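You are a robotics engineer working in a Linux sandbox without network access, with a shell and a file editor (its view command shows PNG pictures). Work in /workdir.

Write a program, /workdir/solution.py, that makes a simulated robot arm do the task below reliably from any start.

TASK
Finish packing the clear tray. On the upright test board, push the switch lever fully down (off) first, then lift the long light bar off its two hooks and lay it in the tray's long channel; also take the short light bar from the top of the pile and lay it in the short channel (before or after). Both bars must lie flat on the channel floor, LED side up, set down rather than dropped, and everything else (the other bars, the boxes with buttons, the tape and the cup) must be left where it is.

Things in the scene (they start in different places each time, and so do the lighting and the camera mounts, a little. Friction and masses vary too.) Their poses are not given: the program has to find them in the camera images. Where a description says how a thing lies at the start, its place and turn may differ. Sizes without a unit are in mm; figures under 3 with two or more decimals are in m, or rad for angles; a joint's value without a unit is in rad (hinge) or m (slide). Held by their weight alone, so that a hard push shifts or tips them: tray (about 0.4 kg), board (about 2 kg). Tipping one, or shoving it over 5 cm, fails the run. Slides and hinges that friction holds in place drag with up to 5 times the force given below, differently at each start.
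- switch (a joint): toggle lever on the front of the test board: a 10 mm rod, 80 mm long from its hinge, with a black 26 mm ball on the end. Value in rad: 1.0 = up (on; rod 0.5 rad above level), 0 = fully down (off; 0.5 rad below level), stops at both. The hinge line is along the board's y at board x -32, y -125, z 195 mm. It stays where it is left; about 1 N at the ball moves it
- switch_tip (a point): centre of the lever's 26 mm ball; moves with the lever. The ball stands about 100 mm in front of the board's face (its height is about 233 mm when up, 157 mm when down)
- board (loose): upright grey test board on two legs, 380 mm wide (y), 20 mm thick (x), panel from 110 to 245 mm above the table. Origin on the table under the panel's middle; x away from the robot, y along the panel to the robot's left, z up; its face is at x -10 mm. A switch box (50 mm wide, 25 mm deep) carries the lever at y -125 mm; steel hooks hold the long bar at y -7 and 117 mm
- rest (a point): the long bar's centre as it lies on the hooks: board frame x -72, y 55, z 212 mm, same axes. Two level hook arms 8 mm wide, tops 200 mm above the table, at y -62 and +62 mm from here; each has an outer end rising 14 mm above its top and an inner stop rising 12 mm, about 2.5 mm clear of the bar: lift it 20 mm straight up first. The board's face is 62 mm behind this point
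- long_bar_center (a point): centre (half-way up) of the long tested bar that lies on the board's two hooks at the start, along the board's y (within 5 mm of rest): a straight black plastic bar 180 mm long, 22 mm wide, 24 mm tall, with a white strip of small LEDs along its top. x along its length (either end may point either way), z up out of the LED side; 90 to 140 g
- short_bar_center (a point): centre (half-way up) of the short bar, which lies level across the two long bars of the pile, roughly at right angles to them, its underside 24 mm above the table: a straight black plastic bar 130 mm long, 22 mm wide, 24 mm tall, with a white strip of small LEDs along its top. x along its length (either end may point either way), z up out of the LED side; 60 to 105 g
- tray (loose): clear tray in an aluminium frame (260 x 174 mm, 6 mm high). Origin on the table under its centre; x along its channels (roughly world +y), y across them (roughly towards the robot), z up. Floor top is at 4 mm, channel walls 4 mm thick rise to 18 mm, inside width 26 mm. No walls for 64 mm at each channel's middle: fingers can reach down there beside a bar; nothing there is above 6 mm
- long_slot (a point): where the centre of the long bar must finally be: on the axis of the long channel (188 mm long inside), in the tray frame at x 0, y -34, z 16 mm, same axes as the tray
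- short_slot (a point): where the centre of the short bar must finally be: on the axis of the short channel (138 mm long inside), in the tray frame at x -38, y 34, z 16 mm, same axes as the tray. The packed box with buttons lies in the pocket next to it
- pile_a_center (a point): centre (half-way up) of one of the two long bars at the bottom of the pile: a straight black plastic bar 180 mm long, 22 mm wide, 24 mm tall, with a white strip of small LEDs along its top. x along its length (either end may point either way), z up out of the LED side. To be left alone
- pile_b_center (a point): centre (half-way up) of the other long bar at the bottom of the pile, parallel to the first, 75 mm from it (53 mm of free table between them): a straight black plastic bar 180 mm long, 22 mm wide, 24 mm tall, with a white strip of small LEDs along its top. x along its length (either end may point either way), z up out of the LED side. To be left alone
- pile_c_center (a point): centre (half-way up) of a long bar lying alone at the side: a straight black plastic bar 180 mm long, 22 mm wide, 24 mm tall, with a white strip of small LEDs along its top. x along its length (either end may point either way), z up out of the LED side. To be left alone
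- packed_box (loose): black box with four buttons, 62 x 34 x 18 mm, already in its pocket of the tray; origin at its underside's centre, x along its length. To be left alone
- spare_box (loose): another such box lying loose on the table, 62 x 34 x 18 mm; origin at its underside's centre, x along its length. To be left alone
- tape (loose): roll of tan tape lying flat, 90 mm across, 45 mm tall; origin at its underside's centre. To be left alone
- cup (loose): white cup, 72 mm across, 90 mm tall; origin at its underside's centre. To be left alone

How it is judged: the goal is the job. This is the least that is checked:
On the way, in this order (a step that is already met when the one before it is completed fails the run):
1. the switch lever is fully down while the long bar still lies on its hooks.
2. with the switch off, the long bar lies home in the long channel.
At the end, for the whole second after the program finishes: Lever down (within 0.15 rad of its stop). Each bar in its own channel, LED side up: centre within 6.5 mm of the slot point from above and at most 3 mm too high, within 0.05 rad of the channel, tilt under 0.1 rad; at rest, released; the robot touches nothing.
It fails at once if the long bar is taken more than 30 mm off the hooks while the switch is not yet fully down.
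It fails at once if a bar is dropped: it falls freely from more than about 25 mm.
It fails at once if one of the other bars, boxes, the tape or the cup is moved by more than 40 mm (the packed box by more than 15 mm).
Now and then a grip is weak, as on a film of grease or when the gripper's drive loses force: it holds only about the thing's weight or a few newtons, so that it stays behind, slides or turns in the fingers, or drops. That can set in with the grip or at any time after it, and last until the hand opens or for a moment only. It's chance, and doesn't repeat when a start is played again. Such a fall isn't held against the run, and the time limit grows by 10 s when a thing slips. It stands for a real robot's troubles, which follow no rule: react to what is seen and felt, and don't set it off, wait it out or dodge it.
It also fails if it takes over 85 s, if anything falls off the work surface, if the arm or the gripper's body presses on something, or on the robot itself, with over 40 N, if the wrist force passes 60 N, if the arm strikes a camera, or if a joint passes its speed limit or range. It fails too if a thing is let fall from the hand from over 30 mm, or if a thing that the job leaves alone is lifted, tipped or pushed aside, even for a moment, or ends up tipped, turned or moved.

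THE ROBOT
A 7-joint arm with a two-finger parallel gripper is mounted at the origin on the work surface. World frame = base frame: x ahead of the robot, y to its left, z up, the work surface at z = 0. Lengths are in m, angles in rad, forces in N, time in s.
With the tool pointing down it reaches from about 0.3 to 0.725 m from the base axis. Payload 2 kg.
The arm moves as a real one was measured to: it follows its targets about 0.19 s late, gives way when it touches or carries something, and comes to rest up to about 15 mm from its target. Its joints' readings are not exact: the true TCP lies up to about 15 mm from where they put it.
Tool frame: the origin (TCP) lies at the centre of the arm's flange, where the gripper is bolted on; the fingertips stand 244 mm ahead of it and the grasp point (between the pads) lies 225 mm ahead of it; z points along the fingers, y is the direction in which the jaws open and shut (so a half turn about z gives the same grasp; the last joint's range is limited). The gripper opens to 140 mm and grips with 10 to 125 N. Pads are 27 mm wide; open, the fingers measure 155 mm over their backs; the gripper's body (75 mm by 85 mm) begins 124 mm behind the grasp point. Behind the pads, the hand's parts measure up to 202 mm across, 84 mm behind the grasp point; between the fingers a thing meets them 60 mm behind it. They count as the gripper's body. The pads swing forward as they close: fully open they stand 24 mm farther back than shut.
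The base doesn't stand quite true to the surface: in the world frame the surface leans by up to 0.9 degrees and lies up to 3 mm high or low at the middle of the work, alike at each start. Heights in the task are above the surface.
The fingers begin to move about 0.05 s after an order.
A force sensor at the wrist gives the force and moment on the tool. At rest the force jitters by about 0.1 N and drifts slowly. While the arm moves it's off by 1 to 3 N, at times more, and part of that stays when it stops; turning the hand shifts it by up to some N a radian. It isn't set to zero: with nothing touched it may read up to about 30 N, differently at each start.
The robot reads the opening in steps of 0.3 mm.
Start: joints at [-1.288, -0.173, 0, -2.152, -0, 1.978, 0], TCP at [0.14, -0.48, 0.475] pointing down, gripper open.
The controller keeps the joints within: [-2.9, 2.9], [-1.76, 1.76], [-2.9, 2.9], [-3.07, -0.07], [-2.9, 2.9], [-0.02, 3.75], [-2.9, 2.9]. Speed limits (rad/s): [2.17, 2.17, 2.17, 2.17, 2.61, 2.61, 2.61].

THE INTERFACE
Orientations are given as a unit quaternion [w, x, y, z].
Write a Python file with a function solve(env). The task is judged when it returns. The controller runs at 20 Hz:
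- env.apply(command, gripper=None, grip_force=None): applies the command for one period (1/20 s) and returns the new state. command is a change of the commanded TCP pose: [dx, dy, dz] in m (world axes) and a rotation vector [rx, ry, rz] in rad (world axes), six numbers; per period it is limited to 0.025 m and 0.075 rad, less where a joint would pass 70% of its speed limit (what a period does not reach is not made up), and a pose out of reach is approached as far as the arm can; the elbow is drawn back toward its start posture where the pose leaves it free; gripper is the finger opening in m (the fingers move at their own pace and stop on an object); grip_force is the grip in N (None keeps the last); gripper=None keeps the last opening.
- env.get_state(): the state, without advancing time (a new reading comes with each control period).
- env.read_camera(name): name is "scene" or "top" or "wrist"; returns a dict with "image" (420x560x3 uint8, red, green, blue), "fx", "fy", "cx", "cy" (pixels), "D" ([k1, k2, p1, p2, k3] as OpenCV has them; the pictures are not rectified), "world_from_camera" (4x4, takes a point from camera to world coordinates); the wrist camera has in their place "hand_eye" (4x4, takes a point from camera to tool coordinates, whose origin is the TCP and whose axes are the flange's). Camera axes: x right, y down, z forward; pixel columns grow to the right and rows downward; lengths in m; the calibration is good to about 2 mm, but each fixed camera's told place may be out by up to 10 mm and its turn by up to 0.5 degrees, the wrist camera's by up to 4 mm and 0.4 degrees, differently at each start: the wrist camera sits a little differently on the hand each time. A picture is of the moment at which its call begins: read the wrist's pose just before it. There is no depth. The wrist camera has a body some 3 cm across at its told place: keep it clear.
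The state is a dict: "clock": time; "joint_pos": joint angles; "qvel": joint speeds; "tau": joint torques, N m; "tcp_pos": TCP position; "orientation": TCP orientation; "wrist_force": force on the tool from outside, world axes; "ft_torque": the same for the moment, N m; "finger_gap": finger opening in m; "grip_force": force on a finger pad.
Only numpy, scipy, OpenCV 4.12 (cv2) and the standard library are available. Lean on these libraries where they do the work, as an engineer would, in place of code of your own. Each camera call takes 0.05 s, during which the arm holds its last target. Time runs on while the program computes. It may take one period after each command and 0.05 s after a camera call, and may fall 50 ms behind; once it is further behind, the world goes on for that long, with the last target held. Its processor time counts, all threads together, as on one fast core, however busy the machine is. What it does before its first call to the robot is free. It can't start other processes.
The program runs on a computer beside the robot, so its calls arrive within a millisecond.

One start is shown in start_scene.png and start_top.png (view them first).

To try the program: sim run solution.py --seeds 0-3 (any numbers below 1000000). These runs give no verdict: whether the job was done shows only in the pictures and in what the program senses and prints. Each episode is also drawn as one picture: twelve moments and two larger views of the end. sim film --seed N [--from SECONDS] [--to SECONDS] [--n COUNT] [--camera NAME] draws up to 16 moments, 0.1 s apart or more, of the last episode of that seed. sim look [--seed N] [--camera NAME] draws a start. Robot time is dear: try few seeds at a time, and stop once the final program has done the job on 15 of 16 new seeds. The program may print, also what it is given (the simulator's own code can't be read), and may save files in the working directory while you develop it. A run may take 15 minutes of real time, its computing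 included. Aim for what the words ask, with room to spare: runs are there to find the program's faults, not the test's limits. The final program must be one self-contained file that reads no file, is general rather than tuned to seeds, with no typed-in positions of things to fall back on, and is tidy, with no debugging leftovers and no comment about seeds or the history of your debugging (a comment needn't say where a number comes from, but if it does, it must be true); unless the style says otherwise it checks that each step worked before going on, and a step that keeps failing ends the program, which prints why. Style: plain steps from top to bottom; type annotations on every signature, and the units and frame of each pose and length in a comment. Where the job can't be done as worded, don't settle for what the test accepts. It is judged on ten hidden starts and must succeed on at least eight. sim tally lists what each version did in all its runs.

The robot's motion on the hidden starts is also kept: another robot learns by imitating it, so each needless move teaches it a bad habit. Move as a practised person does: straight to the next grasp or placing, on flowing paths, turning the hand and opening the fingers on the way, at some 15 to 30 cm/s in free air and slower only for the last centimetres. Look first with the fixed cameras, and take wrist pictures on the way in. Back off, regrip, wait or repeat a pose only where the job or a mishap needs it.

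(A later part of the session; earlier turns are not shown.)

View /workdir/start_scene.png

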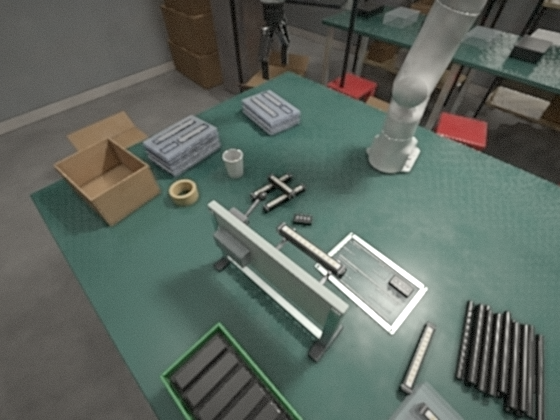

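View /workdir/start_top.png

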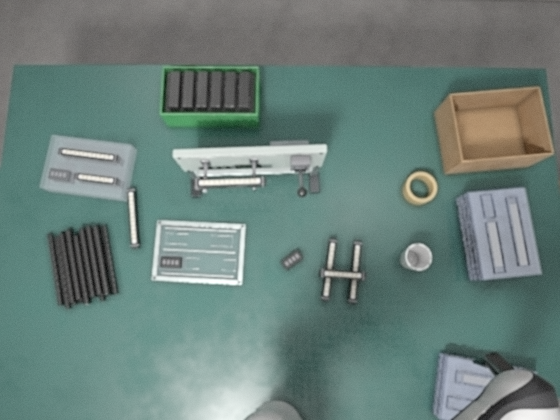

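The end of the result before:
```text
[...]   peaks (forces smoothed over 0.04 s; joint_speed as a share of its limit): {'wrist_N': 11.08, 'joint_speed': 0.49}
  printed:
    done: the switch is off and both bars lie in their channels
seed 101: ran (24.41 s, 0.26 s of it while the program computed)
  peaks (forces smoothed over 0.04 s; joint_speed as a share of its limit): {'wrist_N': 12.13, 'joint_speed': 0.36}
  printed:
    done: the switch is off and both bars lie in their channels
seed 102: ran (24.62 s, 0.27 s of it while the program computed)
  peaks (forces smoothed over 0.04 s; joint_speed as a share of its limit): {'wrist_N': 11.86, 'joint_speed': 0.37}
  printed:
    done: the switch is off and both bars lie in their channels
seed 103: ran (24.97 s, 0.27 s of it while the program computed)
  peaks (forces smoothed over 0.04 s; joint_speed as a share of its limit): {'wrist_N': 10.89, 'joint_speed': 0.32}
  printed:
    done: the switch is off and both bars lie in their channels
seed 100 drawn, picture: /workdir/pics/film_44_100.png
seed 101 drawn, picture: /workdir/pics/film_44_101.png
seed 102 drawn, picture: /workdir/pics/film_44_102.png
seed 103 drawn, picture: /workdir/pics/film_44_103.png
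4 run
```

```bash
cd /workdir && cat > ends.py <<'E'
import sys,cv2,numpy as np
ims=[cv2.imread(f)[675:] for f in sys.argv[1:]]
cv2.imwrite('pics/e.png',np.vstack(ims))
E
python3 ends.py pics/film_44_10[0-3].png
```

View /workdir/pics/e.png

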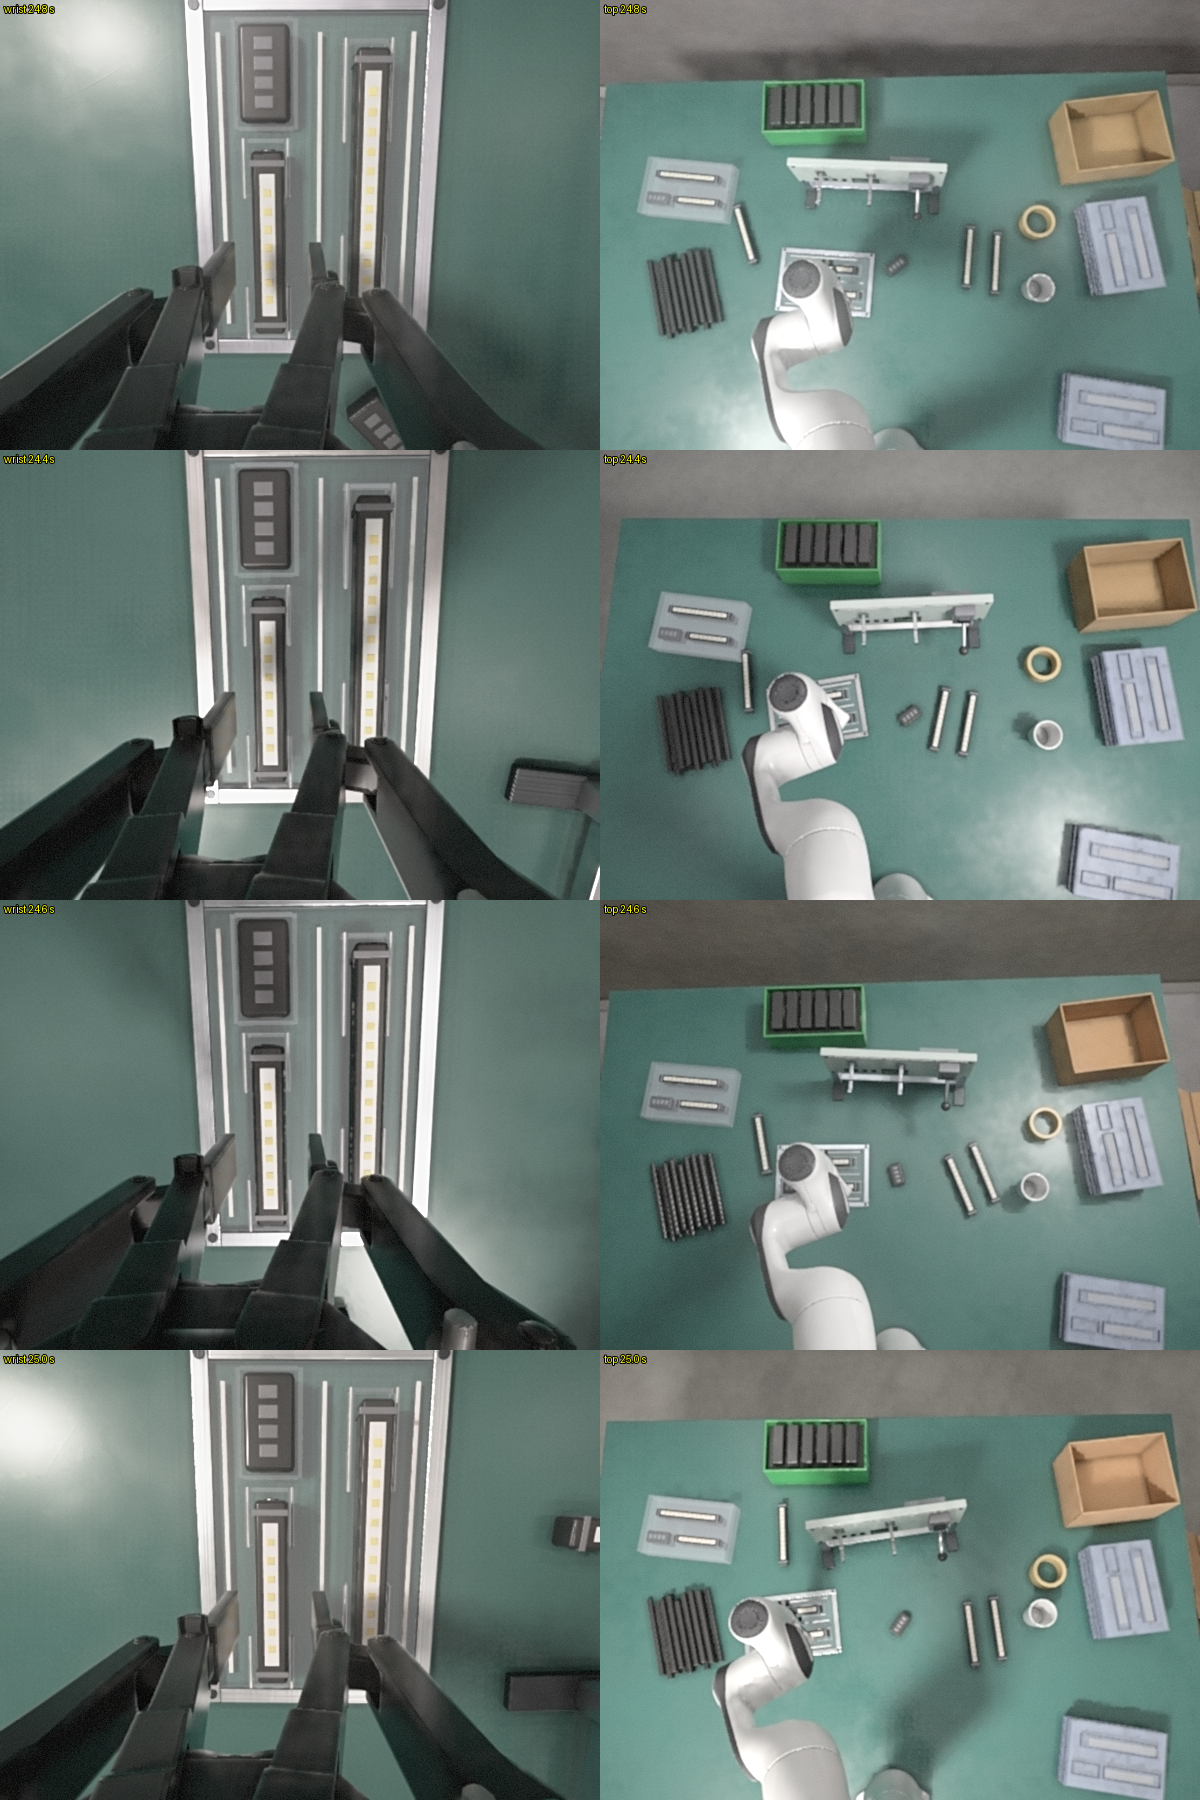

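```bash
cd /workdir && sim run solution.py --seeds 104-107; sim film --seed 100 --n 2 --camera top; sim look --seed 100 --camera top; python3 -c "
import cv2,glob,os
for f in sorted(glob.glob('pics/*'),key=os.path.getmtime)[-2:]: print(f,cv2.imread(f).shape)"
```

```text
seed 104: ran (47.04 s, 0.24 s of it while the program computed)
  peaks (forces smoothed over 0.04 s; joint_speed as a share of its limit): {'wrist_N': 15.95, 'joint_speed': 0.49}
  printed:
    the long bar is not in its channel: trying again
    the short bar is not in its channel: trying again
    done: the switch is off and both bars lie in their channels
seed 105: ran (27.02 s, 0.23 s of it while the program computed)
  peaks (forces smoothed over 0.04 s; joint_speed as a share of its limit): {'wrist_N': 10.51, 'joint_speed': 0.56}
  printed:
    done: the switch is off and both bars lie in their channels
seed 106: ran (24.75 s, 0.25 s of it while the program computed)
  peaks (forces smoothed over 0.04 s; joint_speed as a share of its limit): {'wrist_N': 10.61, 'joint_speed': 0.43}
  printed:
    done: the switch is off and both bars lie in their channels
seed 107: ran (26.99 s, 0.24 s of it while the program computed)
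  peaks (forces smoothed over 0.04 s; joint_speed as a share of its limit): {'wrist_N': 10.68, 'joint_speed': 0.35}
  printed:
    the long bar is not in its channel: trying again
    done: the switch is off and both bars lie in their channels
seed 104 drawn, picture: /workdir/pics/film_48_104.png
seed 105 drawn, picture: /workdir/pics/film_48_105.png
seed 106 drawn, picture: /workdir/pics/film_48_106.png
seed 107 drawn, picture: /workdir/pics/film_48_107.png
4 run
picture: /workdir/pics/part_7_100.png
picture: /workdir/pics/look_3.png
pics/part_7_100.png (450, 1200, 3)
pics/look_3.png (420, 560, 3)
```

```bash
cd /workdir && for s in 100 101 102 103 104 105 106 107; do sim film --seed $s --n 2 --camera top; done | sed 's/picture: //' > l.txt; cat > df.py <<'E'
import cv2,numpy as np
o=[]
for f in open('l.txt').read().split():
    i=cv2.imread(f);a,b=[cv2.cvtColor(x,cv2.COLOR_BGR2GRAY) for x in (i[:,:600],i[:,600:])]
    o.append(cv2.resize(np.dstack([a,a,b])[90:350,100:500],None,fx=2,fy=2,interpolation=cv2.INTER_CUBIC))
cv2.imwrite('pics/d.png',np.vstack([np.hstack(o[i:i+2]) for i in range(0,len(o),2)]))
E
python3 df.py
```

View /workdir/pics/d.png

View /workdir/pics/film_48_104.png

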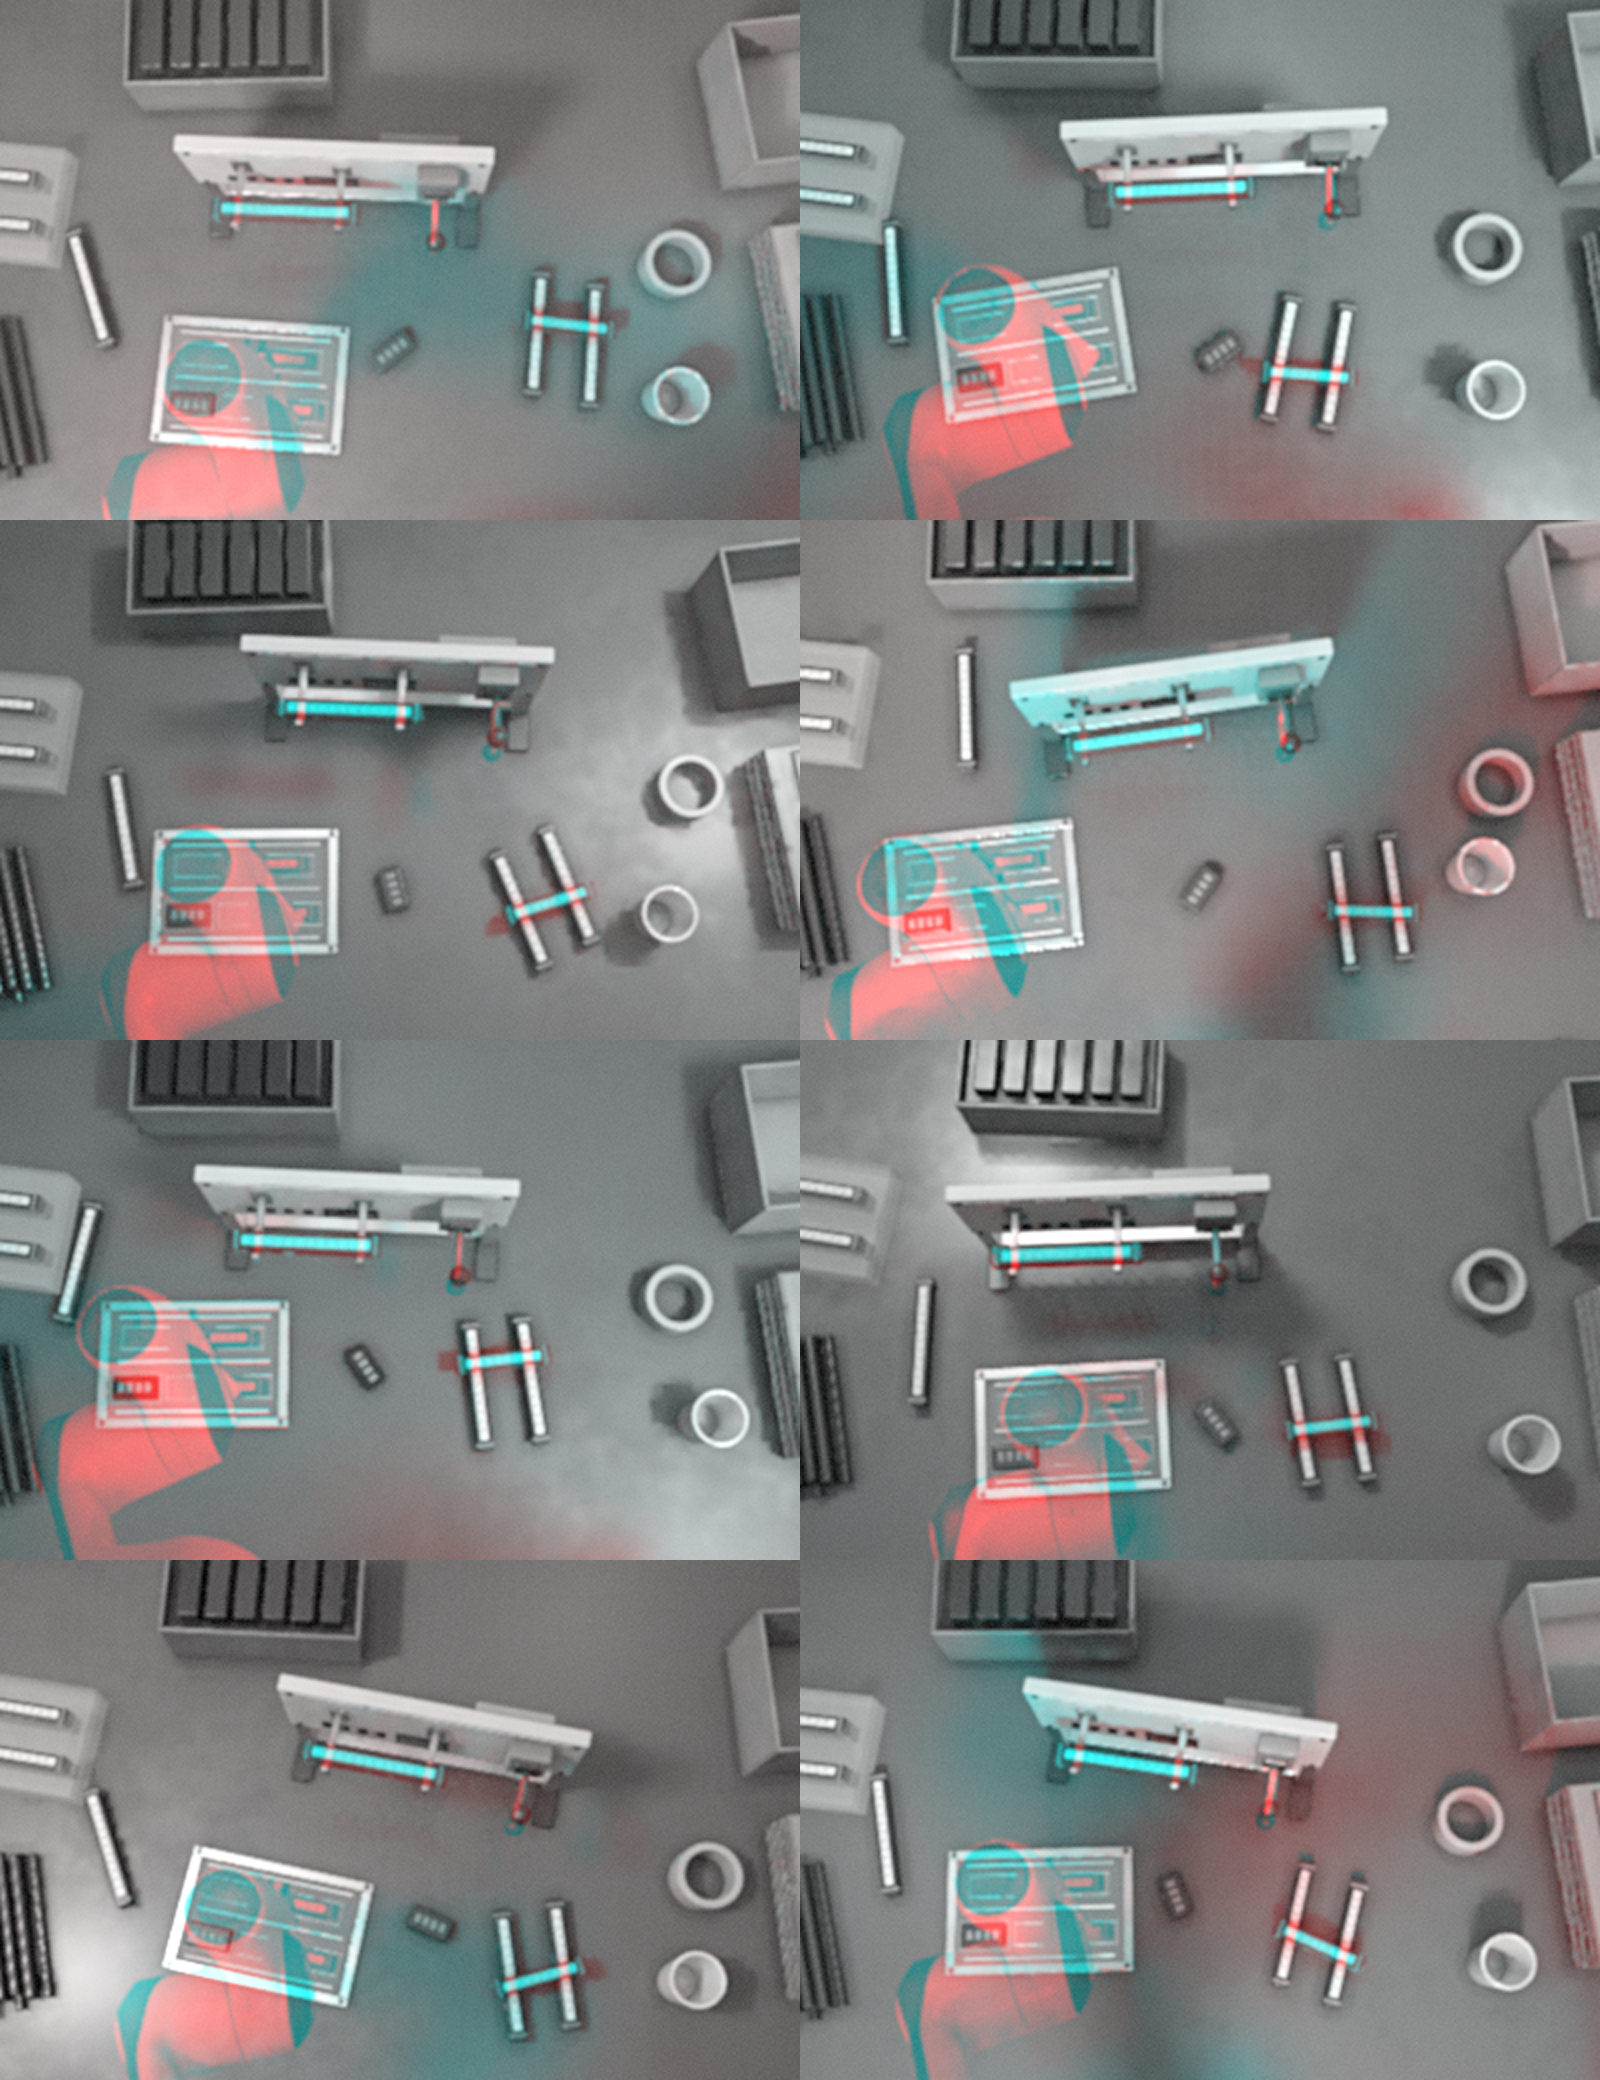

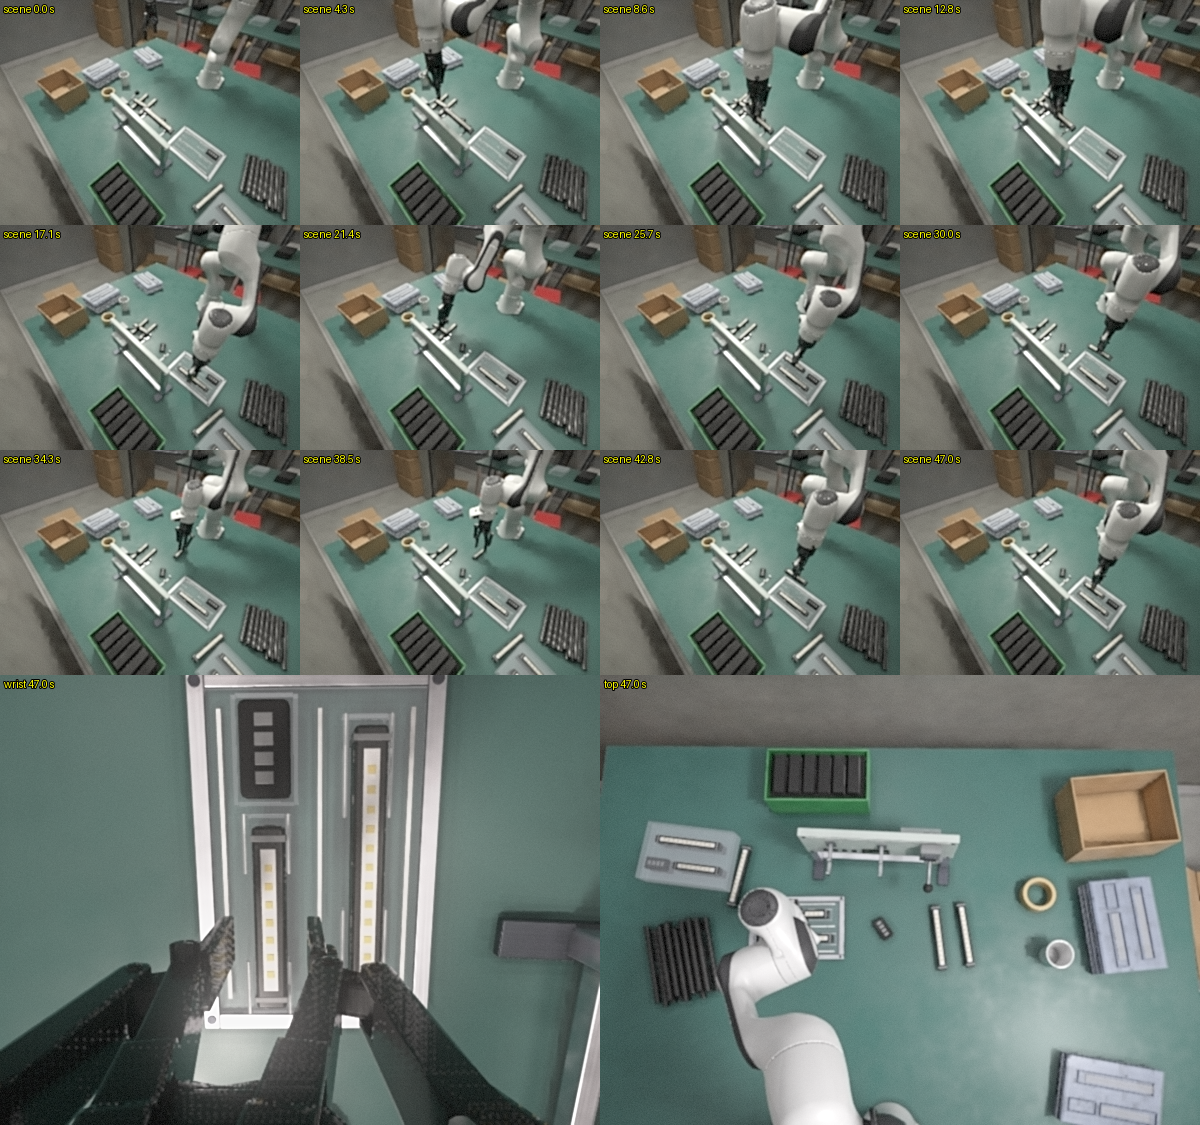

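```bash
cd /workdir && sim film --seed 104 --from 7.5 --to 11 --n 12 --camera wrist; sim film --seed 104 --from 22 --to 30 --n 16 --camera wrist; sim film --seed 107 --from 7.5 --to 12 --n 12 --camera wrist
```

```text
picture: /workdir/pics/part_16_104.png
picture: /workdir/pics/part_17_104.png
picture: /workdir/pics/part_18_107.png
```

View /workdir/pics/part_16_104.png

View /workdir/pics/part_17_104.png

View /workdir/pics/part_18_107.png

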